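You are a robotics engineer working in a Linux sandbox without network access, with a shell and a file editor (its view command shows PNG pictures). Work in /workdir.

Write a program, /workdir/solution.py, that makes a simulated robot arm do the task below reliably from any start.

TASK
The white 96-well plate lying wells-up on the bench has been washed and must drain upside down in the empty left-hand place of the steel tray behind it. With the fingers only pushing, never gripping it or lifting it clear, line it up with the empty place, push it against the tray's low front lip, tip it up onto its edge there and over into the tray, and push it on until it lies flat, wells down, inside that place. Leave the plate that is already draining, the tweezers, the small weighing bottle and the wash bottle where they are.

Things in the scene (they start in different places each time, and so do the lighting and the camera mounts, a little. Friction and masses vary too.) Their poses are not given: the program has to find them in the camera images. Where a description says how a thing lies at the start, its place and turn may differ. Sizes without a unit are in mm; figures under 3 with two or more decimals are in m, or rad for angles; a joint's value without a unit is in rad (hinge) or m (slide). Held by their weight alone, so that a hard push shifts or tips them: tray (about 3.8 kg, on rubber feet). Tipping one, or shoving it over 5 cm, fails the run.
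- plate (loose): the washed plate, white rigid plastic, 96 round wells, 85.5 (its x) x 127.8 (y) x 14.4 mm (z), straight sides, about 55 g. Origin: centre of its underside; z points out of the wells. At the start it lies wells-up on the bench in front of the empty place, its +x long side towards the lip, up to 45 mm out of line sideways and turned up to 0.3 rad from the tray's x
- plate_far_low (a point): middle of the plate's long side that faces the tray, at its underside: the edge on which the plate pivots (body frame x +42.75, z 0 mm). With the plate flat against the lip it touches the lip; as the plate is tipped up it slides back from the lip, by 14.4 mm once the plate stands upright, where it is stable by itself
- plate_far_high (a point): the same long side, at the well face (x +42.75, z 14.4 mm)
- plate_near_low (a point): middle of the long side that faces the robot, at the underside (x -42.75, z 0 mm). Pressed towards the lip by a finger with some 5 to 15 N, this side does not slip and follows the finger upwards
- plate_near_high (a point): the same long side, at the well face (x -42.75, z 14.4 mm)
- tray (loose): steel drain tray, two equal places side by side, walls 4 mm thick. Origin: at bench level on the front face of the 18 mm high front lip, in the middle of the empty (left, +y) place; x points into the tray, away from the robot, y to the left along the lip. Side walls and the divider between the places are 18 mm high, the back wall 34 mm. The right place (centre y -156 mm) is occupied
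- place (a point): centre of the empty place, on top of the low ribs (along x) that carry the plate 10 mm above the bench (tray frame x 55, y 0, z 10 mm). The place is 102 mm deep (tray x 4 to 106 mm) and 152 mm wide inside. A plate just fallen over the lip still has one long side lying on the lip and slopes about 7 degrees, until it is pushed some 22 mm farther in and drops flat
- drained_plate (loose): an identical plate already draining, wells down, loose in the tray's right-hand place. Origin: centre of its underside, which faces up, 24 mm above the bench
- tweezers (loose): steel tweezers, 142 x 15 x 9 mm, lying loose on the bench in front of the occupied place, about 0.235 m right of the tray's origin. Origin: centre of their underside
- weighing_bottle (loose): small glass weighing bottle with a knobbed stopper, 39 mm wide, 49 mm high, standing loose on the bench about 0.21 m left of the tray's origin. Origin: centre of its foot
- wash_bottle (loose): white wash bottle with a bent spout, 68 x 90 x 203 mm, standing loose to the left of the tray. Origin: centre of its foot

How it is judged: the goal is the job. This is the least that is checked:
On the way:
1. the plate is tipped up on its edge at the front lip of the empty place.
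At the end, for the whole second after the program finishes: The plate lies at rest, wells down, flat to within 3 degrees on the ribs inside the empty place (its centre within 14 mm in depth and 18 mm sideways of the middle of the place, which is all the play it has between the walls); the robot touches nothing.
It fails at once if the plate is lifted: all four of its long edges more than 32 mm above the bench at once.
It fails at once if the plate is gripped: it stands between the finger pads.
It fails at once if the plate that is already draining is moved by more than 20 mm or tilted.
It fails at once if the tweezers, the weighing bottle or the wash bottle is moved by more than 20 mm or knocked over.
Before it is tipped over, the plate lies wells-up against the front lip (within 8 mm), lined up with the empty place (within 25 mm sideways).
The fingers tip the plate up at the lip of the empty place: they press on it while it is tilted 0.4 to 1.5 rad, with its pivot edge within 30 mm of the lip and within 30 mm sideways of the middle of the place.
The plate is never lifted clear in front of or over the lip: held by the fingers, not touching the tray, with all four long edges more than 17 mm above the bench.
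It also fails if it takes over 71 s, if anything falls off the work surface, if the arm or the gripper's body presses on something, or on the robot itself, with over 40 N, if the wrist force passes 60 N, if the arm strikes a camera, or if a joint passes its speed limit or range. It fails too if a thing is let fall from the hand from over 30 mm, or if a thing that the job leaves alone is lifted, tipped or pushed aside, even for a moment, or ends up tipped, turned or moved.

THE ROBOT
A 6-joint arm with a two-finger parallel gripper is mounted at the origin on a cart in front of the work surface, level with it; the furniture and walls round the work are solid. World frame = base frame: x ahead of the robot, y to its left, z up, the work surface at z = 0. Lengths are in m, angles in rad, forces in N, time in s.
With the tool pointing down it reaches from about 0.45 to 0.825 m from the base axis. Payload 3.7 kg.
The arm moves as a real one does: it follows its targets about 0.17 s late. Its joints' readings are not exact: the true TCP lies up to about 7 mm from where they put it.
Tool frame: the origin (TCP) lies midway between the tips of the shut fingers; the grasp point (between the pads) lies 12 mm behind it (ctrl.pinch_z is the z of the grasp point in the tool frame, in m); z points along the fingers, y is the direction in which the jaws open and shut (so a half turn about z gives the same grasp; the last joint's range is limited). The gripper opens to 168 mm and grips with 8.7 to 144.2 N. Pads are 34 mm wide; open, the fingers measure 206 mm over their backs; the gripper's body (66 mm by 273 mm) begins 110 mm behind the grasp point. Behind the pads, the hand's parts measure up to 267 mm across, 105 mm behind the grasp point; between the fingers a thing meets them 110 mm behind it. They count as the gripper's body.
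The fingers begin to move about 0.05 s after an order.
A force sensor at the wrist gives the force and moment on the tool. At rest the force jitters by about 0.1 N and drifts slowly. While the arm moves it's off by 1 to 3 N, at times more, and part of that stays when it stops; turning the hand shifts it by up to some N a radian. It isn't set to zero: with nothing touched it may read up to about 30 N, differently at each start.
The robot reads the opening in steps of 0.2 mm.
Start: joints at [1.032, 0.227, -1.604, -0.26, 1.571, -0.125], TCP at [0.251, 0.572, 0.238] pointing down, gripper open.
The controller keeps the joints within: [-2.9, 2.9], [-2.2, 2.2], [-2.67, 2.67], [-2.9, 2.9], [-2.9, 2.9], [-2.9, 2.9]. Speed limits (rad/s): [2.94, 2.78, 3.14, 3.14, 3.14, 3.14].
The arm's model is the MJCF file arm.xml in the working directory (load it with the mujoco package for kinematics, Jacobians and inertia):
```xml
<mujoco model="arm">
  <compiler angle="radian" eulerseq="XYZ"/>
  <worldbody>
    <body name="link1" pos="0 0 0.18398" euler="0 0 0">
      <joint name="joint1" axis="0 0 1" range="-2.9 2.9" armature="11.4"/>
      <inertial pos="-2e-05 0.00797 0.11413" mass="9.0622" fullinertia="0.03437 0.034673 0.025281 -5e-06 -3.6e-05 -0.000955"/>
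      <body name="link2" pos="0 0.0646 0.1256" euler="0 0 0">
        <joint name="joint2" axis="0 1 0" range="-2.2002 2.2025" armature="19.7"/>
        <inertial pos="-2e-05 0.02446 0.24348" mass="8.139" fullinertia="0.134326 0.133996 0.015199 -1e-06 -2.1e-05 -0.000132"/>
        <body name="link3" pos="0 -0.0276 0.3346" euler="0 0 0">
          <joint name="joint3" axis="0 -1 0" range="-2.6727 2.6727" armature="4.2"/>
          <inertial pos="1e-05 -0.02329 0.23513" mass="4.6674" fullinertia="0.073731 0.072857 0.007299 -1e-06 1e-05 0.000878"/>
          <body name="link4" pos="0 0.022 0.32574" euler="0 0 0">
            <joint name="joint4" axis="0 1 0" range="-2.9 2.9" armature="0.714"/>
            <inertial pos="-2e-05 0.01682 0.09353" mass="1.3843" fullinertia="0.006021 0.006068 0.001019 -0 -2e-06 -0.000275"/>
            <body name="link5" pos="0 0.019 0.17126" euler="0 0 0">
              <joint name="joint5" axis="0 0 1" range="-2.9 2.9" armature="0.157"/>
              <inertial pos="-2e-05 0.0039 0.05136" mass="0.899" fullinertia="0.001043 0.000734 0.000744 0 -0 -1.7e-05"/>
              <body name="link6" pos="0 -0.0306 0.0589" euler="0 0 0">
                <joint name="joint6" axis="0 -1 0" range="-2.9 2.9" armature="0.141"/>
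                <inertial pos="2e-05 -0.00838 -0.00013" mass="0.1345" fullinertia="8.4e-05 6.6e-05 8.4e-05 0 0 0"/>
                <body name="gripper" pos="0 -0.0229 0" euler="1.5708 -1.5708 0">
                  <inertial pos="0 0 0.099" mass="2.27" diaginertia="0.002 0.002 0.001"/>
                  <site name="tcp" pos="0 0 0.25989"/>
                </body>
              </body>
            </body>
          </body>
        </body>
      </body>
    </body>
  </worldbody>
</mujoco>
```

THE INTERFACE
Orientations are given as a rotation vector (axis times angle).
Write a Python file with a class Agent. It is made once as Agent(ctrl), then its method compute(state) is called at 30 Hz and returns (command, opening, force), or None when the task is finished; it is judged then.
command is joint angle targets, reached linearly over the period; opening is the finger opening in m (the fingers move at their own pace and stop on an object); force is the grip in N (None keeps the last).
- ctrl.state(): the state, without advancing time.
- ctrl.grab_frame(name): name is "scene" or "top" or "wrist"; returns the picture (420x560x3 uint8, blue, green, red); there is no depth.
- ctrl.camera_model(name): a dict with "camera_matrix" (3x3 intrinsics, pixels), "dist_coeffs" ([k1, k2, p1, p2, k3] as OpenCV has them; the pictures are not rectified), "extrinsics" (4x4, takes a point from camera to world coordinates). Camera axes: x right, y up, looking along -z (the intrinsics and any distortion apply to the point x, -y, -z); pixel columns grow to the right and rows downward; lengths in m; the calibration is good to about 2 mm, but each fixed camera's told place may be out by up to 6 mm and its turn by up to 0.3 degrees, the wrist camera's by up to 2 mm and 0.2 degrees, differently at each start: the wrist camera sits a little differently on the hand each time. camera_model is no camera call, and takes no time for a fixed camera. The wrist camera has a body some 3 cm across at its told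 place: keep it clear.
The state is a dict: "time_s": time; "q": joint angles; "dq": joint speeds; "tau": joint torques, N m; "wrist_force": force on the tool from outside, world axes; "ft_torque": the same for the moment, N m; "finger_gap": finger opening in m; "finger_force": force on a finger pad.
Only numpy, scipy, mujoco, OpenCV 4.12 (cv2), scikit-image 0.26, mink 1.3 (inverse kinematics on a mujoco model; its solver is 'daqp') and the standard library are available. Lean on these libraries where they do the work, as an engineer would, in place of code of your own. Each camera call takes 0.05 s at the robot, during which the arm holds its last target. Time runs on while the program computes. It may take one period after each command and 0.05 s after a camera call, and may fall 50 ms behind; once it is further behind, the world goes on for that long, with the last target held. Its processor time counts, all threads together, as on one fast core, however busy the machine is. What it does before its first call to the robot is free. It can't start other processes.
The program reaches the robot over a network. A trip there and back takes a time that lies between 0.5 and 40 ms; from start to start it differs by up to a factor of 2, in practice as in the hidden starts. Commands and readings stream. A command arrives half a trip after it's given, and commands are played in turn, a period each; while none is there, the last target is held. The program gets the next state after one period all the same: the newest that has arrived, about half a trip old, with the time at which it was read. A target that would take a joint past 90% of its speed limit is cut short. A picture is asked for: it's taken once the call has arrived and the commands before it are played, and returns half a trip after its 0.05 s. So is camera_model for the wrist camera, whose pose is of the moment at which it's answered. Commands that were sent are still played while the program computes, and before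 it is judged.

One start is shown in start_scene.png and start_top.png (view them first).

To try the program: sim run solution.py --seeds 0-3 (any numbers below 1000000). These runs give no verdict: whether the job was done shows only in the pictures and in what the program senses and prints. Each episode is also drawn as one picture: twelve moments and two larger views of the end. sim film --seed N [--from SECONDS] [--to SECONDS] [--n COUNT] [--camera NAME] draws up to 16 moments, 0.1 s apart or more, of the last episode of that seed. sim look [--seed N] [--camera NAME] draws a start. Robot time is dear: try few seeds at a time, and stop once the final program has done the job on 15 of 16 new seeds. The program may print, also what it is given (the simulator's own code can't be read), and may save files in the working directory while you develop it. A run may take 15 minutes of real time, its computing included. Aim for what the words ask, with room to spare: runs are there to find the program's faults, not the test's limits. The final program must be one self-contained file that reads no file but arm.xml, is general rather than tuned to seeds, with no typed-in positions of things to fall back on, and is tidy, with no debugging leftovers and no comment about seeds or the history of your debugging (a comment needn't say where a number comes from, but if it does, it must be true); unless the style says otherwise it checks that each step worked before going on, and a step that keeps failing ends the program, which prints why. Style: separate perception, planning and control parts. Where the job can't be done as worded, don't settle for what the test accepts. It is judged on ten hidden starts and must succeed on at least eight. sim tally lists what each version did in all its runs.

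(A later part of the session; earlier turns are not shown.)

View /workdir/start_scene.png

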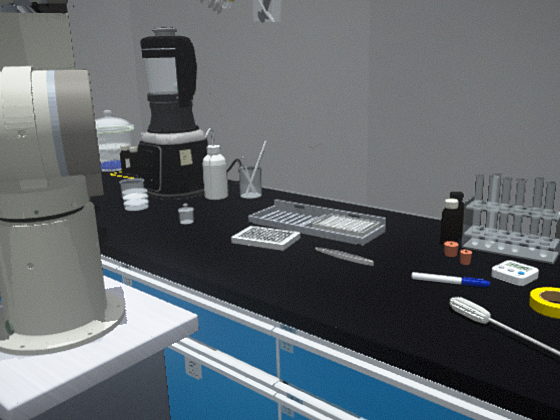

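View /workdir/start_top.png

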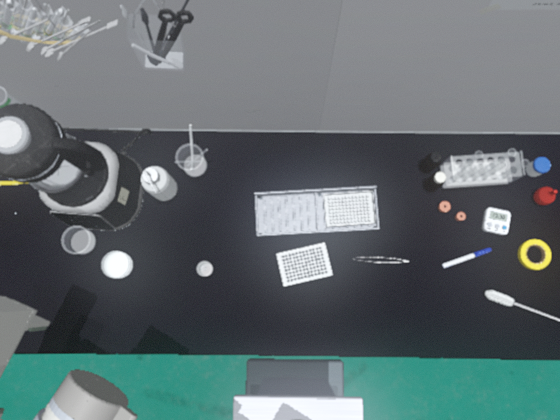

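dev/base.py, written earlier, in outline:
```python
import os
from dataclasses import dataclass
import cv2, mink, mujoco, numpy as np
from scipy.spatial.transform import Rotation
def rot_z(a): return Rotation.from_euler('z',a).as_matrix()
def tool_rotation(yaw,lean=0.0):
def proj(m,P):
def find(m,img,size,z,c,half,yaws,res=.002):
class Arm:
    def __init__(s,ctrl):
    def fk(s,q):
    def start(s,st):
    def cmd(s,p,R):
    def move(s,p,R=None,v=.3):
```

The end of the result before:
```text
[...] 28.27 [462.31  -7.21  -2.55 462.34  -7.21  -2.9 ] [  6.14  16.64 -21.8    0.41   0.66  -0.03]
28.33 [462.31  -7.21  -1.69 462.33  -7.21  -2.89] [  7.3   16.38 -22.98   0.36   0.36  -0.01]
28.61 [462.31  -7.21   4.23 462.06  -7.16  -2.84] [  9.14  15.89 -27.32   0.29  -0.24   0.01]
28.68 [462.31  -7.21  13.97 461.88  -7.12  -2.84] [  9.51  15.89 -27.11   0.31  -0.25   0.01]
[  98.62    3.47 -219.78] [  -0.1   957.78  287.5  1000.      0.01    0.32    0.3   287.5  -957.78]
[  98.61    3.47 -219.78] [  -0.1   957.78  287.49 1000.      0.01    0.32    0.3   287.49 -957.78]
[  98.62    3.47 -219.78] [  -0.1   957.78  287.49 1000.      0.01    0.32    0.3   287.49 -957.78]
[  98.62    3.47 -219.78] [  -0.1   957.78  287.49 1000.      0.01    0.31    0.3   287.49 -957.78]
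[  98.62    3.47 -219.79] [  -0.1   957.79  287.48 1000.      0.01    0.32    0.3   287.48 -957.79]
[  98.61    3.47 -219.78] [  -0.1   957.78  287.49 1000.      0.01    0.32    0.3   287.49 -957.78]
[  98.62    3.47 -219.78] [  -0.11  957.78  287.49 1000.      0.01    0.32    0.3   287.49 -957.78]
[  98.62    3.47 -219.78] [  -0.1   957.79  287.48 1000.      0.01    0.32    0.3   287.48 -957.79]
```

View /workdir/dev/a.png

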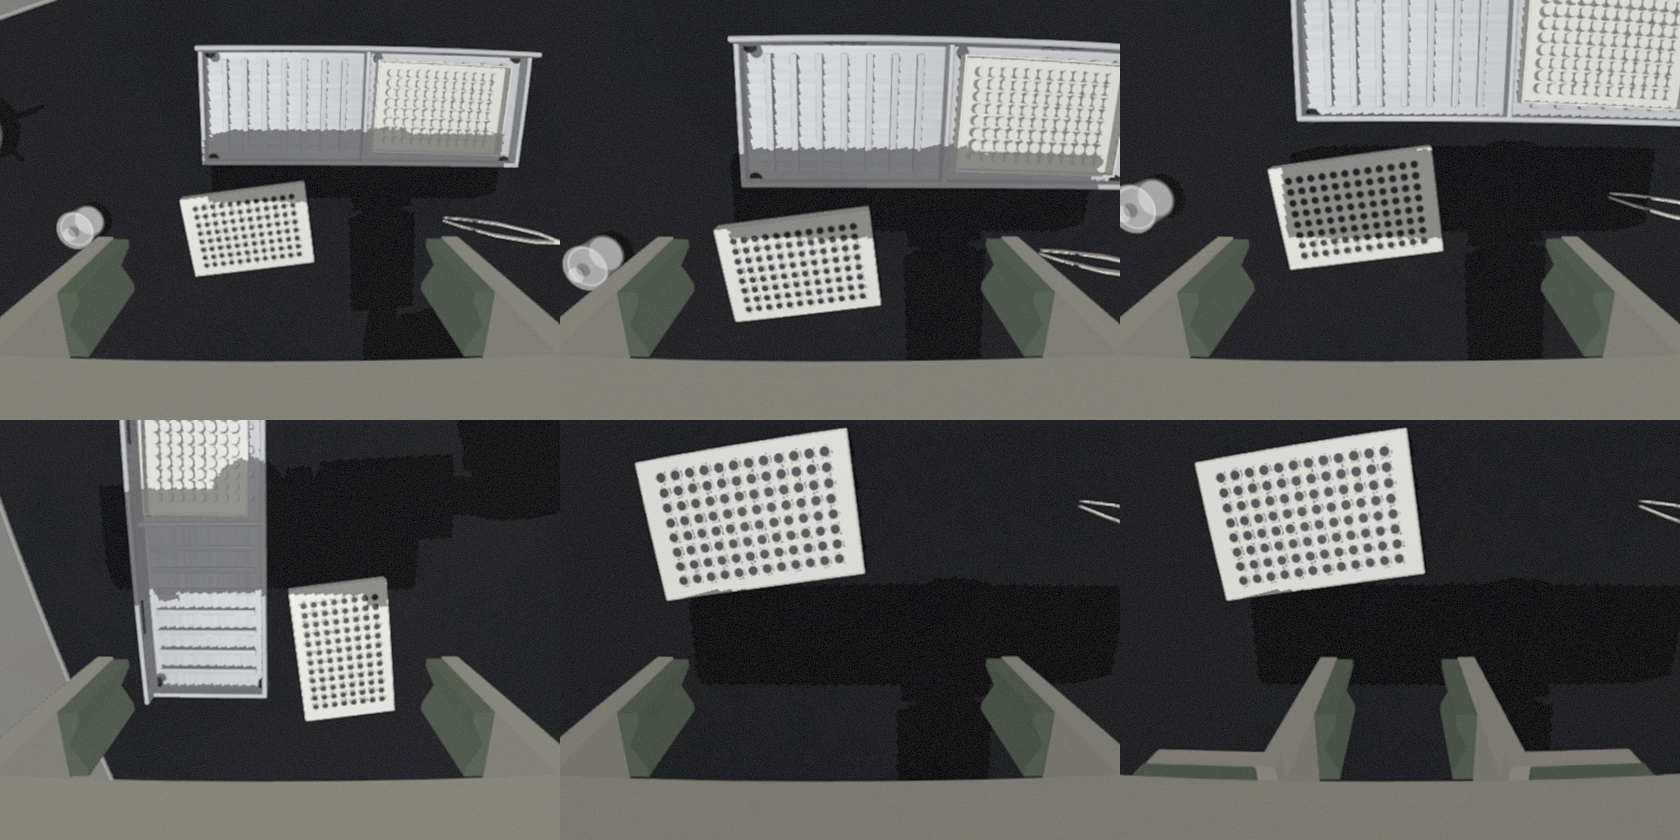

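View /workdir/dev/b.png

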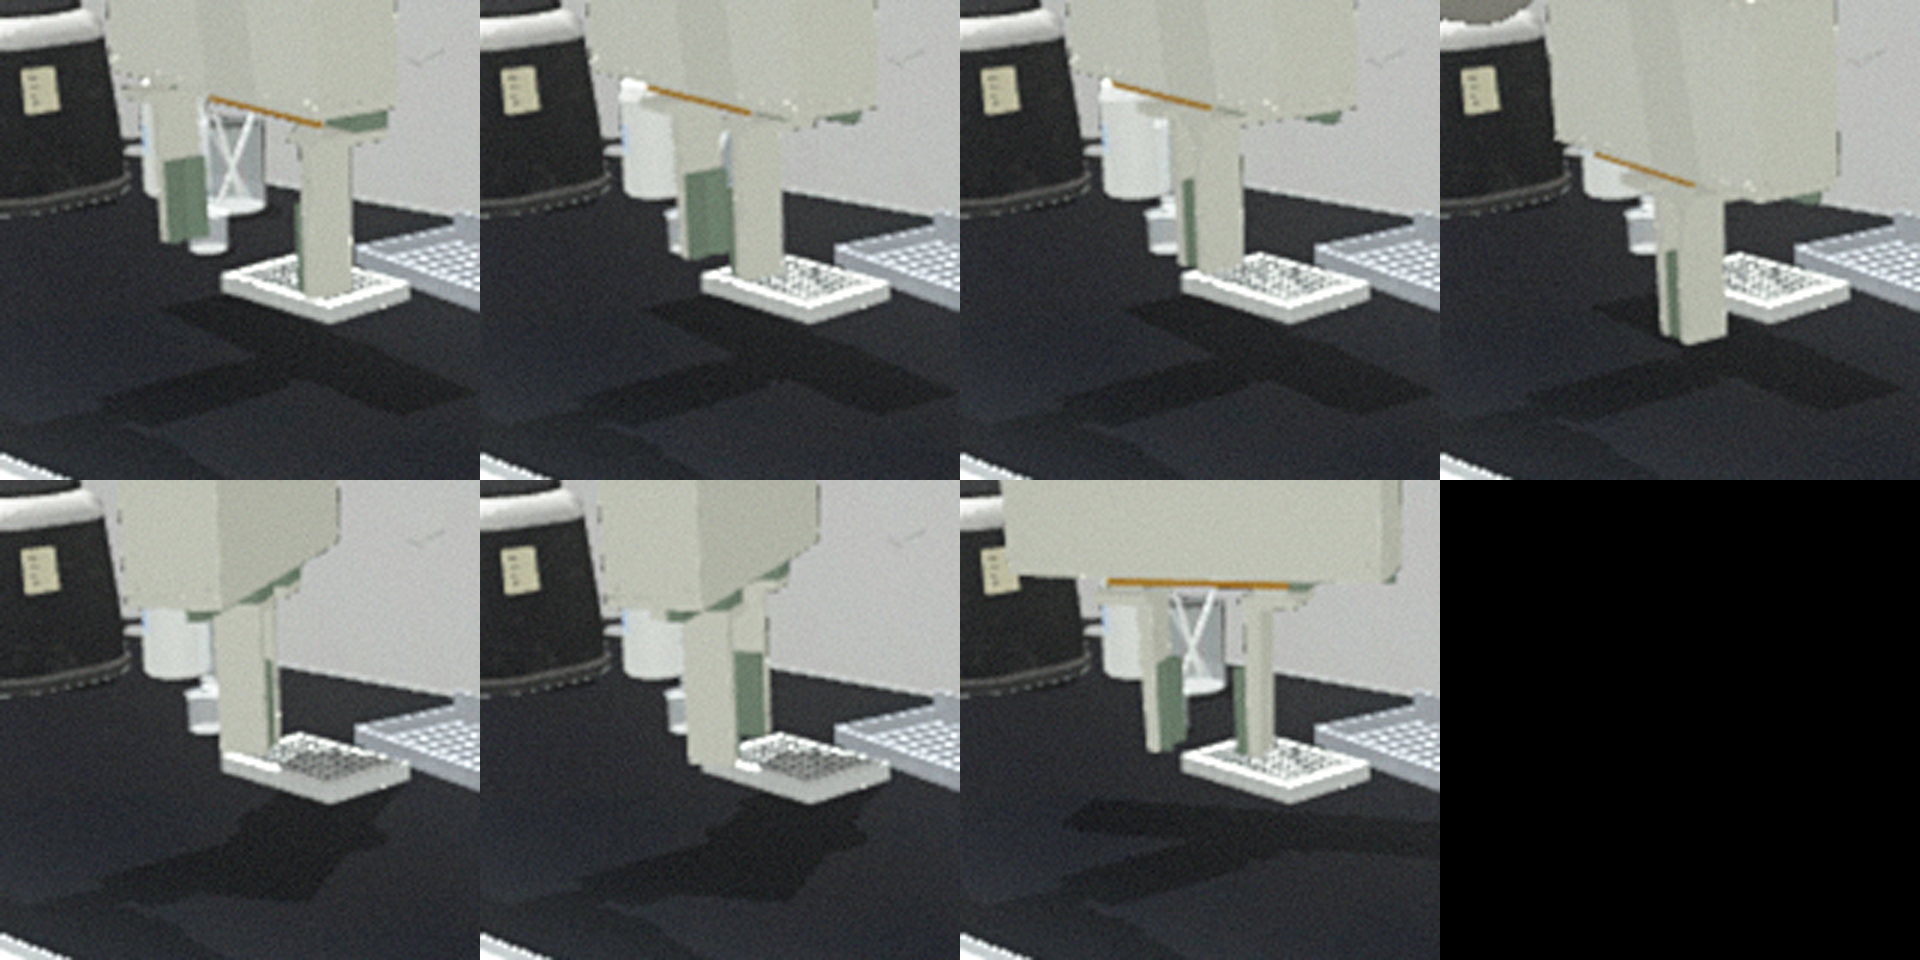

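```bash
cd /workdir; python3 - <<'E'
import pickle,numpy as np,cv2
np.set_printoptions(precision=2,suppress=True,linewidth=200)
L,P,T=pickle.load(open('/workdir/dev/p1.pkl','rb'))
t=L[:,0]
for r in L[(t>16.5)&(t<20.5)][::2]: print(round(r[0],2),r[1:4]*1e3,(r[4:7]-r[1:4])*1e3,r[7:10],r[13])
print()
for r in L[(t<16)][::8]: print(round(r[0],2),r[1:4]*1e3,(r[4:7]-r[1:4])*1e3,r[7:10],r[13])
w=[(m,im) for n,m,im,_ in P if n=='wrist']
cv2.imwrite('dev/a.png',np.hstack([cv2.resize(w[k][1][220:380,180:380],None,fx=4,fy=4,interpolation=cv2.INTER_CUBIC) for k in (5,6)]))
import sys;sys.path.insert(0,'dev');from base import proj
n,m,im,(p,R)=[x for x in P if x[0]=='wrist'][6]
for q in [(.017,0,0),(.017,.014,0),(.017,-.014,0),(.017,.019,-.1),(.017,-.019,-.1)]: print(q,(proj(m,p+R@np.array(q))-[180,220])*4+[800,0])
E
```

View /workdir/dev/a.png

```text
16.53 [462.31  -7.21  50.  ] [-0.   -0.02 -0.01] [  8.65  16.13 -27.7 ] 0.000965
16.6 [462.31  -7.21  50.  ] [-0.01 -0.01 -0.02] [  8.9   16.09 -27.65] 0.000386
16.67 [462.31  -7.21  50.  ] [-0.   -0.01 -0.01] [  8.86  16.22 -27.79] 0.000386
16.73 [462.31  -7.21  50.  ] [-0.   -0.02 -0.02] [  8.9   16.35 -27.69] 0.000386
16.8 [462.31  -7.21  50.  ] [-0.   -0.02 -0.01] [  8.94  16.22 -27.61] 0.000386
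16.87 [462.31  -7.21  50.  ] [-0.   -0.02 -0.02] [  8.91  16.31 -27.97] 0.000386
16.93 [462.31  -7.21  50.  ] [-0.   -0.02 -0.02] [  8.98  16.21 -27.69] 0.000386
17.0 [462.31  -7.21  50.  ] [-0.   -0.02 -0.02] [  8.86  16.18 -27.73] 0.000386
17.27 [462.31  -7.21  47.39] [-0.   -0.02  2.6 ] [  8.91  16.33 -27.99] 0.000386
17.33 [462.31  -7.21  40.74] [ 0.01 -0.02  9.25] [  8.72  16.25 -28.22] 0.000386
17.4 [462.31  -7.21  31.86] [ 0.55 -0.12 18.38] [  8.21  16.06 -27.47] 0.000386
17.47 [462.31  -7.21  22.53] [ 1.92 -0.37 26.9 ] [  9.04  15.65 -26.23] 0.000386
17.53 [462.31  -7.21  14.54] [ 2.82 -0.54 30.64] [  9.34  16.77 -27.44] 0.000386
17.6 [462.31  -7.21   9.69] [ 2.64 -0.51 27.72] [  8.97  16.74 -27.99] 0.000386
17.67 [462.31  -7.21   9.  ] [ 1.59 -0.32 18.75] [  8.17  16.89 -27.84] 0.000386
17.73 [462.31  -7.21   9.  ] [-0.   -0.02  9.25] [  8.21  16.56 -29.17] 0.000386
17.8 [462.31  -7.21   9.  ] [-1.77  0.31  2.  ] [  8.96  16.17 -29.35] 0.000386
17.87 [462.31  -7.21   9.  ] [-2.43  0.44 -1.28] [  8.51  16.49 -30.03] 0.000386
17.93 [462.31  -7.21   9.  ] [-1.34  0.23 -0.92] [  8.93  16.58 -27.39] 0.000386
18.0 [462.31  -7.21   9.  ] [-0.1   0.    0.29] [  8.72  16.66 -27.49] 0.000386
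18.07 [462.31  -7.21   9.  ] [ 0.57 -0.12  1.07] [  9.05  16.75 -27.13] 0.000386
18.13 [462.31  -7.21   9.  ] [ 0.75 -0.16  1.26] [  8.88  16.34 -27.6 ] 0.000386
18.2 [462.31  -7.21   9.  ] [ 0.78 -0.16  1.28] [  8.93  16.28 -27.9 ] 0.000386
18.27 [462.31  -7.21   8.95] [ 0.79 -0.16  1.31] [  8.94  16.37 -27.84] 0.000386
18.33 [462.31  -7.21   8.85] [ 0.66 -0.14  1.21] [  9.25  15.86 -27.7 ] 0.000386
18.4 [462.31  -7.21   8.75] [ 0.46 -0.1   0.99] [  9.12  16.11 -27.78] 0.000386
18.47 [462.31  -7.21   8.65] [ 0.3  -0.07  0.79] [  9.04  15.95 -27.93] 0.000386
18.53 [462.31  -7.21   8.55] [ 0.18 -0.05  0.62] [  8.93  16.05 -27.35] 0.000386
18.6 [462.31  -7.21   8.45] [ 0.11 -0.04  0.5 ] [  8.6   16.19 -27.45] 0.000386
18.67 [462.31  -7.21   8.35] [ 0.06 -0.03  0.43] [  8.69  16.12 -27.86] 0.000386
18.73 [462.31  -7.21   8.25] [ 0.05 -0.03  0.39] [  8.9   16.41 -27.63] 0.000386
18.8 [462.31  -7.21   8.15] [ 0.04 -0.03  0.38] [  8.82  16.27 -28.06] 0.000386
18.87 [462.31  -7.21   8.05] [ 0.05 -0.03  0.38] [  8.9   16.22 -27.75] 0.000386
18.93 [462.31  -7.21   7.95] [ 0.06 -0.03  0.38] [  8.97  16.09 -27.95] 0.000386
19.0 [462.31  -7.21   7.85] [ 0.06 -0.03  0.38] [  8.8   15.65 -27.78] 0.000386
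19.07 [462.31  -7.21   7.75] [ 0.07 -0.03  0.38] [  8.88  15.97 -27.91] 0.000386
19.13 [462.31  -7.21   7.65] [ 0.08 -0.03  0.38] [  9.16  16.09 -27.78] 0.000386
19.2 [462.31  -7.21   7.55] [ 0.08 -0.08  0.38] [  9.02  15.97 -27.73] 0.000386
19.27 [462.31  -7.21   7.45] [ 0.09 -0.08  0.39] [  8.87  16.21 -27.92] 0.000386
19.33 [462.31  -7.21   7.35] [ 0.1  -0.08  0.39] [  8.64  16.17 -28.24] 0.000386
19.4 [462.31  -7.21   7.25] [ 0.11 -0.09  0.4 ] [  8.72  15.83 -28.03] 0.000386
19.47 [462.31  -7.21   7.15] [ 0.12 -0.09  0.4 ] [  8.66  16.1  -27.89] 0.000386
19.53 [462.31  -7.21   7.05] [ 0.13 -0.09  0.41] [  8.9   16.19 -27.93] 0.000386
19.6 [462.31  -7.21   6.95] [ 0.14 -0.09  0.42] [  9.21  16.34 -27.82] 0.000386
19.67 [462.31  -7.21   6.85] [ 0.15 -0.09  0.42] [  8.82  16.54 -27.89] 0.000386
19.73 [462.31  -7.21   6.75] [ 0.11 -0.09  0.4 ] [  9.05  16.3  -27.47] 0.000386
19.8 [462.31  -7.21   6.65] [ 0.03 -0.07  0.35] [  9.01  16.61 -27.69] 0.000386
19.87 [462.31  -7.21   6.55] [-0.   -0.07  0.33] [  8.9   15.91 -27.72] 0.000386
19.93 [462.31  -7.21   6.45] [-0.   -0.06  0.33] [  8.92  16.47 -27.96] 0.000386
20.0 [462.31  -7.21   6.35] [ 0.   -0.07  0.34] [  9.    16.38 -27.65] 0.000386
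20.07 [462.31  -7.21   6.25] [ 0.   -0.07  0.34] [  9.17  16.28 -27.81] 0.000386
20.13 [462.31  -7.21   6.15] [ 0.   -0.07  0.34] [  8.91  16.39 -27.54] 0.000386
20.2 [462.31  -7.21   6.05] [-0.   -0.06  0.34] [  9.08  16.21 -27.54] 0.000386
20.27 [462.31  -7.21   5.95] [-0.   -0.06  0.34] [  8.99  16.41 -27.75] 0.000386
20.33 [462.31  -7.21   5.85] [-0.   -0.07  0.33] [  8.97  16.36 -27.62] 0.000386
20.4 [462.31  -7.21   5.75] [-0.   -0.06  0.34] [  8.74  16.16 -27.68] 0.000386
20.47 [462.31  -7.21   5.65] [ 0.   -0.07  0.34] [  8.95  16.02 -27.77] 0.000386

0.0 [251.04 571.84 239.14] [ 0.    0.   -1.56] [  8.57  16.58 -27.77] 0.168103
0.57 [251.04 571.84 309.14] [ -1.14  -1.9  -63.64] [  8.42  17.27 -33.82] 0.16791
0.83 [253.94 567.15 330.  ] [ -2.14   5.97 -13.18] [  7.1   16.11 -23.31] 0.16791
1.1 [274.53 533.84 330.  ] [-18.54  29.06  -2.34] [  7.81  18.09 -28.21] 0.16791
1.37 [309.05 478.01 330.  ] [-29.23  46.71  -0.34] [  7.75  19.45 -28.52] 0.16791
1.63 [350.52 410.92 330.  ] [-34.82  55.97   0.2 ] [  8.44  17.01 -26.55] 0.16791
1.9 [391.99 343.83 330.  ] [-34.17  56.08   1.02] [  9.12  16.38 -27.75] 0.16791
2.17 [426.51 288.   330.  ] [-28.1   46.02   1.06] [  7.98  16.39 -28.41] 0.16791
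2.43 [447.1  254.69 330.  ] [-16.25  26.24   0.81] [  9.24  16.23 -28.68] 0.16791
2.7 [451.77 246.84 328.49] [-4.12  5.8   1.71] [  8.89  16.05 -28.45] 0.16791
2.97 [464.53 224.11 317.65] [-11.43  20.92  10.12] [  8.32  18.11 -26.6 ] 0.16791
3.23 [486.45 185.06 299.01] [-18.56  33.34  15.94] [  8.88  16.48 -28.33] 0.16791
3.5 [513.76 136.38 275.79] [-22.86  41.14  19.95] [  9.37  17.59 -28.76] 0.16791
3.77 [542.73  84.77 251.17] [-24.13  43.24  21.08] [  8.91  15.9  -27.22] 0.16791
4.03 [569.57  36.93 228.34] [-22.61  39.6   18.99] [  8.01  16.68 -26.51] 0.16791
4.3 [590.55  -0.45 210.51] [-18.51  30.37  13.41] [  9.47  15.51 -27.47] 0.16791
4.57 [601.9  -20.68 200.86] [-10.63  15.48   5.87] [  9.83  15.97 -28.75] 0.16791
4.83 [602.91 -22.47 200.  ] [-1.8   0.86 -0.58] [  9.22  15.41 -28.43] 0.16791
5.1 [602.91 -22.47 200.  ] [-0.1   0.29  0.41] [  8.54  16.17 -28.13] 0.16791
5.37 [602.91 -22.47 200.  ] [0.02 0.3  0.3 ] [  8.84  16.19 -27.82] 0.16791
5.76 [602.91 -22.47 139.7 ] [ 2.65 -0.4  57.25] [  9.1   15.61 -23.68] 0.16791
6.02 [602.91 -22.47 110.  ] [ 0.84 -0.1  21.01] [  9.1   16.71 -29.01] 0.16791
6.29 [602.91 -22.47 110.  ] [ 0.48 -0.13  0.67] [  8.57  15.61 -27.29] 0.16791
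6.56 [602.91 -22.47 110.  ] [ 0.74 -0.17  1.73] [  8.63  15.87 -28.06] 0.16791
6.94 [581.48 -17.   110.  ] [20.93 -5.43 -0.2 ] [ 10.12  16.14 -27.17] 0.16791
7.21 [554.46 -10.1  110.  ] [19.01 -5.72 -1.7 ] [  8.14  16.46 -27.81] 0.16791
7.48 [554.46 -10.1  110.  ] [ 1.38 -0.61  1.19] [  9.06  16.35 -28.12] 0.16791
7.74 [554.46 -10.1  110.  ] [-0.   -0.18 -0.62] [  9.17  16.53 -27.91] 0.16791
8.13 [555.01 -10.24 110.38] [-0.61  0.14 -0.64] [  9.36  16.3  -28.1 ] 0.16791
8.4 [559.   -11.26 113.12] [-3.86  1.04 -2.48] [  8.4   16.   -27.59] 0.16791
8.67 [565.99 -13.04 117.93] [-5.94  2.04 -3.61] [  8.57  15.44 -28.79] 0.16791
8.93 [574.93 -15.33 124.08] [-7.56  2.78 -4.75] [  7.02  16.   -27.7 ] 0.16791
9.2 [584.78 -17.84 130.86] [-8.3   2.98 -5.27] [  8.81  15.09 -28.42] 0.16791
9.47 [594.5  -20.32 137.54] [-8.16  2.95 -5.18] [  8.89  15.04 -27.74] 0.16791
9.73 [603.04 -22.5  143.43] [-7.14  2.7  -4.5 ] [  8.63  15.69 -28.13] 0.16791
10.0 [609.38 -24.12 147.78] [-5.24  2.22 -3.21] [  8.37  16.54 -28.53] 0.16791
10.27 [612.46 -24.91 149.9 ] [-2.44  1.51 -1.32] [  7.78  15.46 -28.31] 0.16791
10.53 [612.6  -24.94 150.  ] [-0.16  0.65  0.13] [  8.46  15.78 -27.85] 0.16791
10.8 [612.6  -24.94 150.  ] [-0.04  0.1   0.05] [  8.19  15.69 -27.84] 0.16791
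11.07 [612.51 -24.93 149.94] [0.09 0.04 0.07] [  8.31  15.96 -27.81] 0.16791
11.45 [605.78 -24.14 145.47] [ 6.4  -0.74  4.02] [  8.74  15.45 -28.05] 0.16791
11.72 [590.31 -22.31 135.17] [13.2  -1.53  8.37] [  8.8   14.87 -27.21] 0.16791
11.98 [568.78 -19.77 120.85] [18.33 -2.14 11.87] [  9.31  15.27 -27.41] 0.16791
12.25 [543.89 -16.84 104.28] [21.16 -2.47 13.83] [  8.85  17.   -27.84] 0.16791
12.52 [518.32 -13.82  87.27] [21.7  -2.53 14.24] [  8.41  17.27 -28.25] 0.16791
12.78 [494.78 -11.04  71.6 ] [19.93 -2.32 13.1 ] [  7.68  16.12 -27.47] 0.16791
13.05 [475.94  -8.82  59.07] [15.83 -1.84 10.39] [  8.94  15.46 -27.62] 0.16791
13.32 [464.5   -7.47  51.46] [ 9.39 -1.07  6.11] [  8.81  15.62 -27.89] 0.16791
13.58 [462.31  -7.21  50.  ] [ 1.56 -0.15  0.95] [  8.75  16.02 -28.04] 0.16791
13.85 [462.31  -7.21  50.  ] [ 0.27 -0.    0.17] [  9.11  16.16 -27.84] 0.16791
14.12 [462.31  -7.21  50.  ] [0.08 0.03 0.04] [  9.09  16.02 -27.65] 0.16791
14.59 [462.31  -7.21  50.  ] [ 0.01  0.05 -0.01] [  8.94  16.45 -28.  ] 0.146101
14.86 [462.31  -7.21  50.  ] [-0.    0.05 -0.01] [  8.82  16.18 -27.8 ] 0.104606
15.12 [462.31  -7.21  50.  ] [-0.    0.05 -0.02] [  8.82  16.27 -27.77] 0.062918
15.39 [462.31  -7.21  50.  ] [-0.    0.04 -0.01] [  8.85  16.21 -27.82] 0.049987000000000004
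15.66 [462.31  -7.21  50.  ] [-0.   -0.02 -0.01] [  8.93  16.18 -28.08] 0.049987000000000004
(0.017, 0, 0) [1187.12   56.33]
(0.017, 0.014, 0) [1287.82   56.31]
(0.017, -0.014, 0) [1086.48   56.28]
(0.017, 0.019, -0.1) [1399.34  475.89]
(0.017, -0.019, -0.1) [941.5  475.18]
```

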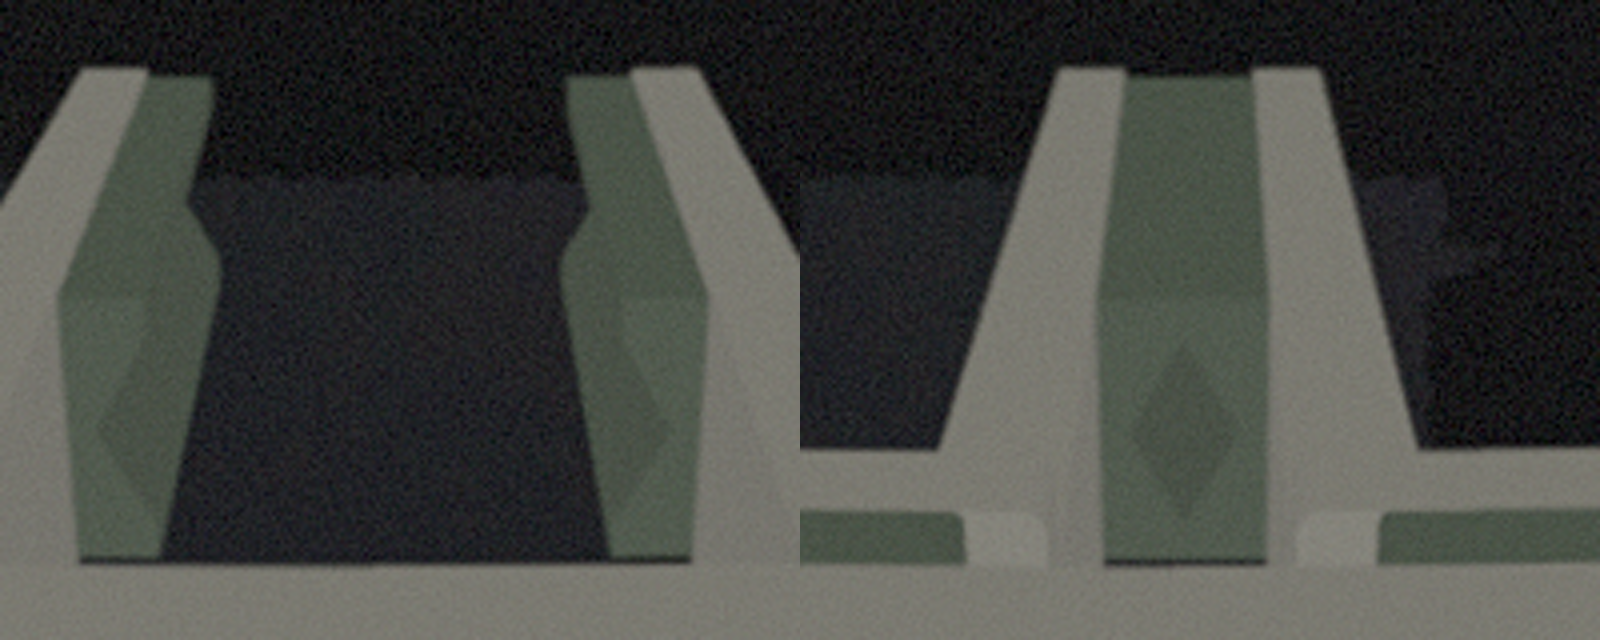

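```bash
cd /workdir; cat > solution.py <<'E'
"""Tip a 96-well plate over the lip of a drain tray so that it lies wells down in the empty place.

The file has three parts: perception (pictures to poses), planning (poses to finger paths) and
control (paths to joint targets). Agent, at the end, runs the steps and checks each of them.
Lengths are in m, angles in rad, forces in N.
"""
from dataclasses import dataclass

import cv2
import mink
import mujoco
import numpy as np
from scipy.optimize import least_squares
from scipy.spatial.transform import Rotation

cv2.setNumThreads(1)

PERIOD = 1 / 30
UP = np.array([0.0, 0.0, 1.0])

PLATE_DEPTH, PLATE_WIDTH, PLATE_HEIGHT = 0.0855, 0.1278, 0.0144
LIP_HEIGHT, RIB_HEIGHT = 0.018, 0.010
TRAY_DEPTH, TRAY_LEFT, TRAY_RIGHT = 0.110, 0.080, -0.236  # outer faces, tray frame
PLACE_X = 0.055
FINGER_HALF_WIDTH = 0.017  # along tool x, the direction of every push
FINGER_THICKNESS = 0.019


class StepFailed(Exception):
    """A step did not have its effect; the message says why."""


def rot_z(angle):
    c, s = np.cos(angle), np.sin(angle)
    return np.array([[c, -s, 0.0], [s, c, 0.0], [0.0, 0.0, 1.0]])


@dataclass
class Frame:
    """An upright frame: an origin and a turn about z."""
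    origin: np.ndarray
    yaw: float

    def point(self, local):
        return self.origin + np.asarray(local, float) @ rot_z(self.yaw).T

    def direction(self, local):
        return rot_z(self.yaw) @ np.asarray(local, float)

    def local(self, point):
        return (point - self.origin) @ rot_z(self.yaw)

    def child(self, local, turn=0.0):
        return Frame(self.point(local), self.yaw + turn)

    def relative(self, other):
        return Frame(self.local(other.origin), other.yaw - self.yaw)

    def __str__(self):
        x, y, z = self.origin * 1e3
        return f"x {x:.1f} y {y:.1f} z {z:.1f} mm, turn {self.yaw:.3f}"


# ---------------------------------------------------------------------------------- perception

class View:
    """A grey picture together with the model of the camera that took it."""

    def __init__(self, ctrl, name):
        self.grey = cv2.cvtColor(ctrl.grab_frame(name), cv2.COLOR_BGR2GRAY).astype(np.float32)
        self.model = ctrl.camera_model(name)
        pose = np.asarray(self.model["extrinsics"])
        self.eye, self.axes = pose[:3, 3], pose[:3, :3] * [1, -1, -1]

    def project(self, points):
        seen = (points - self.eye) @ self.axes
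        xy = seen[..., :2] / seen[..., 2:]
        k1, k2, p1, p2, k3 = self.model["dist_coeffs"]
        x, y = xy[..., 0], xy[..., 1]
        r2 = x * x + y * y
        radial = 1 + r2 * (k1 + r2 * (k2 + r2 * k3))
        u = x * radial + 2 * p1 * x * y + p2 * (r2 + 2 * x * x)
        v = y * radial + 2 * p2 * x * y + p1 * (r2 + 2 * y * y)
        k = self.model["camera_matrix"]
        return np.stack([k[0, 0] * u + k[0, 2], k[1, 1] * v + k[1, 2]], -1)

    def at_pixels(self, pixels):
        """Grey values at a grid of pixel positions; NaN outside the picture."""
        return cv2.remap(self.grey, pixels.astype(np.float32), None, cv2.INTER_LINEAR,
                         borderMode=cv2.BORDER_CONSTANT, borderValue=np.nan)

    def patch(self, frame, xs, ys, z, step):
        """A level rectangle of the scene, rectified: its grey values and its points."""
        x, y = np.meshgrid(np.arange(*xs, step), np.arange(*ys, step), indexing="ij")
        points = frame.point(np.stack([x, y, np.full_like(x, z)], -1))
        return self.at_pixels(self.project(points)), points


def find_bright_box(view, frame, xs, ys, height, size, turns, step=0.002):
    """Search a region of a frame for a bright rectangle on dark ground; returns its centre."""
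    x, y = np.meshgrid(np.arange(*xs, step), np.arange(*ys, step), indexing="ij")
    grey, points = view.patch(frame, xs, ys, height, step)
    grey = np.nan_to_num(grey).astype(np.uint8)
    level, _ = cv2.threshold(grey, 0, 1, cv2.THRESH_OTSU)
    bright = (grey > level).astype(np.float32) - 0.5
    inner = np.array(size) / step
    outer = inner + 8
    side = int(np.hypot(*outer)) | 1
    offsets = np.stack(np.meshgrid(*[np.arange(side) - side // 2] * 2, indexing="ij"), -1)
    best_score, best = -np.inf, None
    for turn in turns:
        reach = np.abs(offsets @ rot_z(turn)[:2, :2])
        box = (reach <= inner / 2).all(-1)
        ring = (reach <= outer / 2).all(-1) & ~box
        kernel = (box / box.sum() - ring / ring.sum()).astype(np.float32)
        score = cv2.filter2D(bright, -1, kernel, borderType=cv2.BORDER_CONSTANT)
        peak = np.unravel_index(score.argmax(), score.shape)
        if score[peak] > best_score:
            best_score, best = score[peak], Frame(points[peak] - height * UP, frame.yaw + turn)
    return best, best_score


def locate_roughly(view):
    """The tray and the plate, from the overhead picture, searched for over the arm's reach."""
    base = Frame(np.zeros(3), 0.0)
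    centre, score = find_bright_box(view, base, (0.40, 0.86), (-0.45, 0.45), LIP_HEIGHT,
                                    (TRAY_DEPTH, TRAY_LEFT - TRAY_RIGHT),
                                    np.arange(-0.5, 0.51, 0.03), step=0.003)
    if score < 0.5:
        raise StepFailed("the tray is not to be seen from above")
    tray = centre.child([-TRAY_DEPTH / 2, -(TRAY_LEFT + TRAY_RIGHT) / 2, 0])
    plate, score = find_bright_box(view, tray, (-0.24, -0.002), (-0.16, 0.16), PLATE_HEIGHT,
                                   (PLATE_DEPTH, PLATE_WIDTH), np.arange(-0.45, 0.46, 0.03))
    if score < 0.4:
        raise StepFailed("no plate is to be seen in front of the empty place")
    return tray, plate


def wall(start, end, outward, top, count=24):
    """Sample points on the top edge of an upright wall, each with the outward normal."""
    xy = np.linspace(start, end, count)
    return np.c_[xy, np.full(count, top), np.tile([*outward, 0.0], (count, 1))]


def plate_outline(far_side=True):
    x, y, inset = PLATE_DEPTH / 2, PLATE_WIDTH / 2, 0.008
    walls = [wall((-x, inset - y), (-x, y - inset), (-1, 0), PLATE_HEIGHT),
             wall((inset - x, y), (x - inset, y), (0, 1), PLATE_HEIGHT),
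             wall((inset - x, -y), (x - inset, -y), (0, -1), PLATE_HEIGHT)]
    if far_side:
        walls.append(wall((x, inset - y), (x, y - inset), (1, 0), PLATE_HEIGHT))
    return np.vstack(walls)


def tray_outline():
    return np.vstack([wall((0, TRAY_RIGHT + 0.01), (0, TRAY_LEFT - 0.01), (-1, 0), LIP_HEIGHT, 60),
                      wall((0.01, TRAY_LEFT), (0.09, TRAY_LEFT), (0, 1), LIP_HEIGHT)])


def fit_outline(view, outline, guess, fit_height=False):
    """Fit a bright thing's outline to the dark-to-bright edges near it in the picture."""
    params = np.r_[guess.yaw, guess.origin]
    free = 4 if fit_height else 3

    def frame_of(values):
        full = np.r_[values, params[len(values):]]
        return Frame(full[1:], full[0])

    for reach in (16, 6, 3):  # pixels searched to either side
        frame = frame_of(params)
        points, normals = outline[:, :3].copy(), outline[:, 3:]
        facing = ((frame.local(view.eye) - points) * normals).sum(1) > 0
        points[facing, 2] = 0.0  # of a wall that faces the camera, the foot is the outline
        pixels = view.project(frame.point(points))
        along = view.project(frame.point(points + 1e-3 * np.cross(UP, normals))) - pixels
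        across = along[:, ::-1] * [1, -1] / np.linalg.norm(along, axis=1, keepdims=True)
        outward = view.project(frame.point(points + 1e-3 * normals)) - pixels
        across *= -np.sign((across * outward).sum(1, keepdims=True))  # now points inwards
        shifts = np.arange(-reach, reach + 0.1, 0.25)
        profiles = view.at_pixels(pixels[:, None] + shifts[:, None] * across[:, None])
        found, edges = [], []
        for i, profile in enumerate(profiles):
            shift = first_rise(shifts, profile)
            if shift is not None:
                found.append(i)
                edges.append(pixels[i] + shift * across[i])
        if len(found) < 0.4 * len(outline):
            raise StepFailed("too little of the outline shows in the picture")

        def misfit(values):
            return ((view.project(frame_of(values).point(points[found])) - edges) * across[found]).sum(1)

        fit = least_squares(misfit, params[:free], loss="soft_l1", f_scale=0.3, x_scale="jac")
        params[:free] = fit.x
    if np.median(np.abs(fit.fun)) > 0.8:
        raise StepFailed("the outline does not fit the picture")
    return frame_of(params)


def first_rise(shifts, profile):
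    """Where a grey profile first rises from the dark bench, or None if it does not."""
    if np.isnan(profile).any():
        return None
    dark = profile[:4].mean()
    risen = np.flatnonzero(profile > dark + 30)
    if dark > 0.7 * profile.max() or not len(risen):
        return None
    half = (dark + profile[risen[0]:risen[0] + 8].max()) / 2
    i = np.argmax(profile > half)
    return np.interp(half, profile[i - 1:i + 1], shifts[i - 1:i + 1]) if i else None


# ------------------------------------------------------------------------------------ planning

def tool_rotation(yaw):
    """The tool pointing down, its x axis (the pushing direction) at the given heading."""
    return rot_z(yaw) @ np.diag([1.0, -1.0, -1.0])


def tipping_arc(tilt, height):
    """Where a point on the near side is while the plate slides up against the lip.

    The point lies `height` above the plate's underside. Returns its place in the tray frame
    and the unit normal of its path that points into the plate.
    """
    c, s = np.cos(tilt), np.sin(tilt)
    point = np.array([(height - PLATE_HEIGHT) * s - PLATE_DEPTH * c, 0, PLATE_DEPTH * s + height * c])
    normal = np.array([PLATE_DEPTH * c - height * s, 0, (PLATE_HEIGHT - height) * c - PLATE_DEPTH * s])
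    return point, normal / np.linalg.norm(normal)


# ------------------------------------------------------------------------------------- control

class Arm:
    """Cartesian motions, as generators that yield one command per period."""

    def __init__(self):
        here = __file__.rpartition("/")[0] if "__file__" in globals() else ""
        self.model = mujoco.MjModel.from_xml_path("arm.xml")
        self.data = mujoco.MjData(self.model)
        self.configuration = mink.Configuration(self.model)
        self.task = mink.FrameTask("tcp", "site", position_cost=1.0, orientation_cost=0.3)
        self.limits = [mink.ConfigurationLimit(self.model)]
        self.state = self.target = self.rotation = self.position = None
        self.opening, self.grip = 0.168, 20.0
        self.force_zero = np.zeros(3)

    def sense(self, state):
        self.state = state
        self.data.qpos[:] = state["q"]
        mujoco.mj_kinematics(self.model, self.data)
        self.position = self.data.site_xpos[0].copy()
        if self.target is None:
            self.configuration.update(state["q"])
            self.target, self.rotation = self.position, self.data.site_xmat[0].reshape(3, 3).copy()
            self.force_zero = np.array(state["wrist_force"])

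    @property
    def force(self):
        return self.state["wrist_force"] - self.force_zero

    def command(self, target, rotation=None):
        self.target = np.array(target)
        if rotation is not None:
            self.rotation = rotation
        self.task.set_target(mink.SE3.from_rotation_and_translation(
            mink.SO3.from_matrix(self.rotation), self.target))
        for _ in range(2):
            step = mink.solve_ik(self.configuration, [self.task], 1.0, "daqp", 1e-8, limits=self.limits)
            self.configuration.integrate_inplace(step, 1.0)
        return self.configuration.q.copy(), self.opening, self.grip

    def hold(self, duration):
        for _ in range(round(duration / PERIOD)):
            yield self.command(self.target)

    def settle(self, tolerance=0.0015):
        """Wait until the arm has come to rest at its target."""
        for _ in range(45):
            if (np.linalg.norm(self.position - self.target) < tolerance
                    and np.abs(self.state["dq"]).max() < 0.01):
                return
            yield self.command(self.target)

    def tare(self):
        readings = []
        for command in self.hold(0.17):
            readings.append(self.state["wrist_force"])
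            yield command
        self.force_zero = np.mean(readings, axis=0)

    def move(self, target, yaw=None, speed=0.25, max_force=None):
        """A straight minimum-jerk move; `speed` is its mean speed."""
        start, start_rotation = self.target, self.rotation
        end_rotation = start_rotation if yaw is None else tool_rotation(yaw)
        turn = Rotation.from_matrix(end_rotation @ start_rotation.T).as_rotvec()
        distance = np.linalg.norm(target - start)
        duration = max(distance / speed, 2.8 * np.sqrt(distance), np.linalg.norm(turn) / 1.1, 0.2)
        for u in np.linspace(0, 1, round(duration / PERIOD) + 1)[1:]:
            if max_force is not None and np.linalg.norm(self.force) > max_force:
                yield self.command(self.position - 0.002 * (target - start) / distance)
                raise StepFailed("the fingers met something in their way")
            s = u ** 3 * (10 - 15 * u + 6 * u * u)
            yield self.command(start + s * (target - start),
                               Rotation.from_rotvec(s * turn).as_matrix() @ start_rotation)

    def touch(self, direction, distance, speed=0.0015, threshold=2.0):
        """Creep on until something resists; returns the TCP's place at that moment."""
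        for _ in range(round(distance / speed / PERIOD)):
            if -self.force @ direction > threshold:
                return self.position
            yield self.command(self.target + speed * PERIOD * direction)
        raise StepFailed("the fingers felt nothing where they should have")


# ---------------------------------------------------------------------------------------- task

PUSH_HEIGHT = 0.004
HOVER_HEIGHT = 0.04
SPREAD = 0.06


class Agent:
    def __init__(self, ctrl):
        self.ctrl = ctrl
        self.arm = Arm()
        self.tray = self.plate = None
        self.steps = self.run()

    def compute(self, state):
        self.arm.sense(state)
        return next(self.steps, None)

    def report(self, text):
        print(f"{self.arm.state['time_s']:5.1f} s: {text}")

    def run(self):
        try:
            yield from self.job()
        except StepFailed as failure:
            self.report(f"stopped: {failure}")
            yield from self.arm.move(self.arm.target + 0.05 * UP)

    def job(self):
        yield from self.survey()
        yield from self.feel_bench()
        yield from self.square_up()

    def look(self):
        yield from self.arm.settle()
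        return View(self.ctrl, "wrist")

    def survey(self):
        arm = self.arm
        tray, plate = locate_roughly(View(self.ctrl, "top"))
        self.report(f"rough tray {tray} plate {tray.relative(plate)}")
        heading = np.arctan2(*tray.origin[1::-1])
        yield from arm.move(rot_z(heading + 0.25) @ [0.52, 0, 0.28], tray.yaw, speed=0.35)
        yield from arm.move(tray.point([-0.045, 0, 0.11]))
        view = yield from self.look()
        self.plate = fit_outline(view, plate_outline(), plate, fit_height=True)
        tray.origin[2] = self.plate.origin[2]
        self.tray = fit_outline(view, tray_outline(), tray)
        self.report(f"tray at {self.tray}; plate from it {self.tray.relative(self.plate)}")

    def behind_plate(self, lateral, reach):
        """Tray x of the fingers' faces when the first of them meets the plate's near side."""
        plate = self.tray.relative(self.plate)
        middle = plate.point([-PLATE_DEPTH / 2, 0, 0])
        return min(middle[0] - np.tan(plate.yaw) * (lateral + side - middle[1]) for side in (-reach, reach))

    def fingers_at(self, x, y, z):
        return self.tray.point([x - FINGER_HALF_WIDTH, y, z])

    def feel_bench(self):
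        arm = self.arm
        y = self.tray.local(self.plate.point([-PLATE_DEPTH / 2, 0, 0]))[1]
        x = self.behind_plate(y, SPREAD / 2 + FINGER_THICKNESS) - 0.008
        arm.opening = SPREAD
        yield from arm.move(self.fingers_at(x, y, HOVER_HEIGHT), self.tray.yaw)
        yield from arm.move(self.fingers_at(x, y, 0.005), speed=0.04)
        yield from arm.settle()
        yield from arm.tare()
        contact = yield from arm.touch(-UP, 0.013, speed=0.002)
        self.report(f"bench felt {1e3 * (contact[2] - self.tray.origin[2]):.1f} mm from where it was seen")
        self.tray.origin[2] = self.plate.origin[2] = contact[2]
        yield arm.command(contact + 0.001 * UP)
        yield from arm.move(self.fingers_at(x, y, PUSH_HEIGHT))

    def square_up(self):
        arm = self.arm
        y = self.tray.local(arm.target)[1]
        x = -PLATE_DEPTH - 0.005
        yield from arm.move(self.fingers_at(x, y, PUSH_HEIGHT), speed=0.025, max_force=8)
        yield from arm.settle()
        x = self.tray.local(arm.position)[0] + FINGER_HALF_WIDTH
        yield from arm.move(self.fingers_at(x - 0.008, y, 0.025))
        view = yield from self.look()
        self.plate = fit_outline(view, plate_outline(False), self.tray.child([x + PLATE_DEPTH / 2, y, 0]))
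        self.report(f"squared: {self.tray.relative(self.plate)} expected x {1e3*(x + PLATE_DEPTH / 2):.1f} y {y*1e3:.1f}")
E
cat > dev/logw.py <<'E'
import sys,pickle,time; sys.path.insert(0,'/workdir')
import solution as S
from solution import *
PICS=[]
_i=S.View.__init__
def _init(s,c,n):
    _i(s,c,n);PICS.append((n,s.model,s.grey.astype(np.uint8)))
S.View.__init__=_init
class Logged(S.Agent):
    def __init__(s,c):
        super().__init__(c);s.log=[];s.tag=None;s.n=0
    def compute(s,st):
        r=super().compute(st);a=s.arm
        if s.tag is None: s.tag='%d'%(time.time()*1000%1e9);print('tag',s.tag);s.f=open(f'/workdir/dev/log_{s.tag}.pkl','wb',buffering=0)
        pickle.dump(('L',np.r_[st['time_s'],a.target,a.position,a.force,st['finger_gap'],st['finger_force'],st['ft_torque'],getattr(a,'dbg',0)],None if s.tray is None else (s.tray.origin.copy(),s.tray.yaw)),s.f)
        while PICS: pickle.dump(('P',PICS.pop(0)),s.f)
        return r
E
cat > dev/rd.py <<'E'
import pickle,glob,os,sys,numpy as np,cv2
sys.path.insert(0,'/workdir')
import solution as S
np.set_printoptions(precision=2,suppress=True,linewidth=200)
def load(tag=None):
    f=open(f'/workdir/dev/log_{tag}.pkl' if tag else max(glob.glob('/workdir/dev/log_*'),key=os.path.getmtime),'rb');L=[];P=[];T=None
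    while 1:
        try:r=pickle.load(f)
        except Exception:break
        if r[0]=='L':L.append(r[1]);T=r[2]
        else:P.append(r[1])
    L=np.array(L)
    if T:
        T=S.Frame(*T)
        L[:,1:4]=(T.local(L[:,1:4])+[.017,0,0])*1e3;L[:,4:7]=(T.local(L[:,4:7])+[.017,0,0])*1e3;L[:,7:10]=L[:,7:10]@S.rot_z(T.yaw);L[:,10]*=1e3
    return L,P,T
def view(p):
    class C:
        grab_frame=lambda s,n:cv2.cvtColor(p[2],cv2.COLOR_GRAY2BGR)
        camera_model=lambda s,n:p[1]
    return S.View(C(),p[0])
if __name__=='__main__':
    L,P,T=load(sys.argv[4] if len(sys.argv)>4 else None);t=L[:,0]
    for r in L[(t>float(sys.argv[1]))&(t<float(sys.argv[2]))][::int(sys.argv[3])]: print('%.2f'%r[0],r[1:4],r[4:7]-r[1:4],r[7:10],r[10:12],r[15:])
E
cat > dev/p2.py <<'E'
import sys; sys.path.insert(0,'/workdir/dev')
from logw import *
class Agent(Logged):
    def job(s):
        yield from super().job()
        a=s.arm;T=s.tray;ex=T.direction([1,0,0])
        y=T.local(s.plate.origin)[1];x=T.local(s.plate.origin)[0]-PLATE_DEPTH/2
        a.opening=0;yield from a.hold(.5)
        yield from a.move(s.fingers_at(x-.006,y,.004));yield from a.settle();yield from a.tare()
        yield from a.move(s.fingers_at(-PLATE_DEPTH-.003,y,.004),speed=.01)
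        yield from a.touch(ex,.007,.001,8.);s.report('touch');yield from a.hold(1.5)
        for i in range(45): yield a.command(a.target-ex*.001/30)
        yield from a.move(s.fingers_at(-PLATE_DEPTH-.025,y,.03))
        a.opening=.03;a.grip=8.7
        yield from a.move(T.point([-PLATE_DEPTH-.019-.015-.005,y,.03]),T.yaw-np.pi/2)
        yield from a.move(a.target-.026*UP);yield from a.settle();yield from a.tare();s.report('opening')
        for i in range(120):
            a.opening+=.02/120;yield a.command(a.target)
            if np.linalg.norm(a.force)>25: s.report('too hard');a.opening=0;yield from a.hold(.5);return
        yield from a.hold(.5);s.report('press')
        for i in range(120):
            yield a.command(a.target+ex*.001/30)
            if np.linalg.norm(a.force)>25: s.report('too hard');break
        for i in range(120): yield a.command(a.target-ex*.001/30)
        a.opening=0;yield from a.hold(.5)
E
sim run dev/p2.py --seeds 0
```

```text
seed 0: ran (37.45 s, 0.54 s of it while the program computed)
  peaks (forces smoothed over 0.04 s; joint_speed as a share of its limit): {'wrist_N': 22.56, 'joint_speed': 0.63}
  printed:
      0.0 s: rough tray x 630.9 y -27.5 z 0.0 mm, turn -0.260 plate x -72.0 y 34.0 z 0.0 mm, turn 0.120
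    tag 223547792
      4.2 s: tray at x 621.9 y -31.8 z -1.9 mm, turn -0.254; plate from it x -70.5 y 37.3 z 0.0 mm, turn 0.138
      9.9 s: bench felt -1.0 mm from where it was seen
     12.6 s: squared: x -49.0 y 29.9 z 0.0 mm, turn 0.000 expected x -48.0 y 31.4
     17.1 s: touch
     23.1 s: opening
     27.6 s: press
seed 0 drawn, picture: /workdir/pics/film_4_0.png
1 run
```

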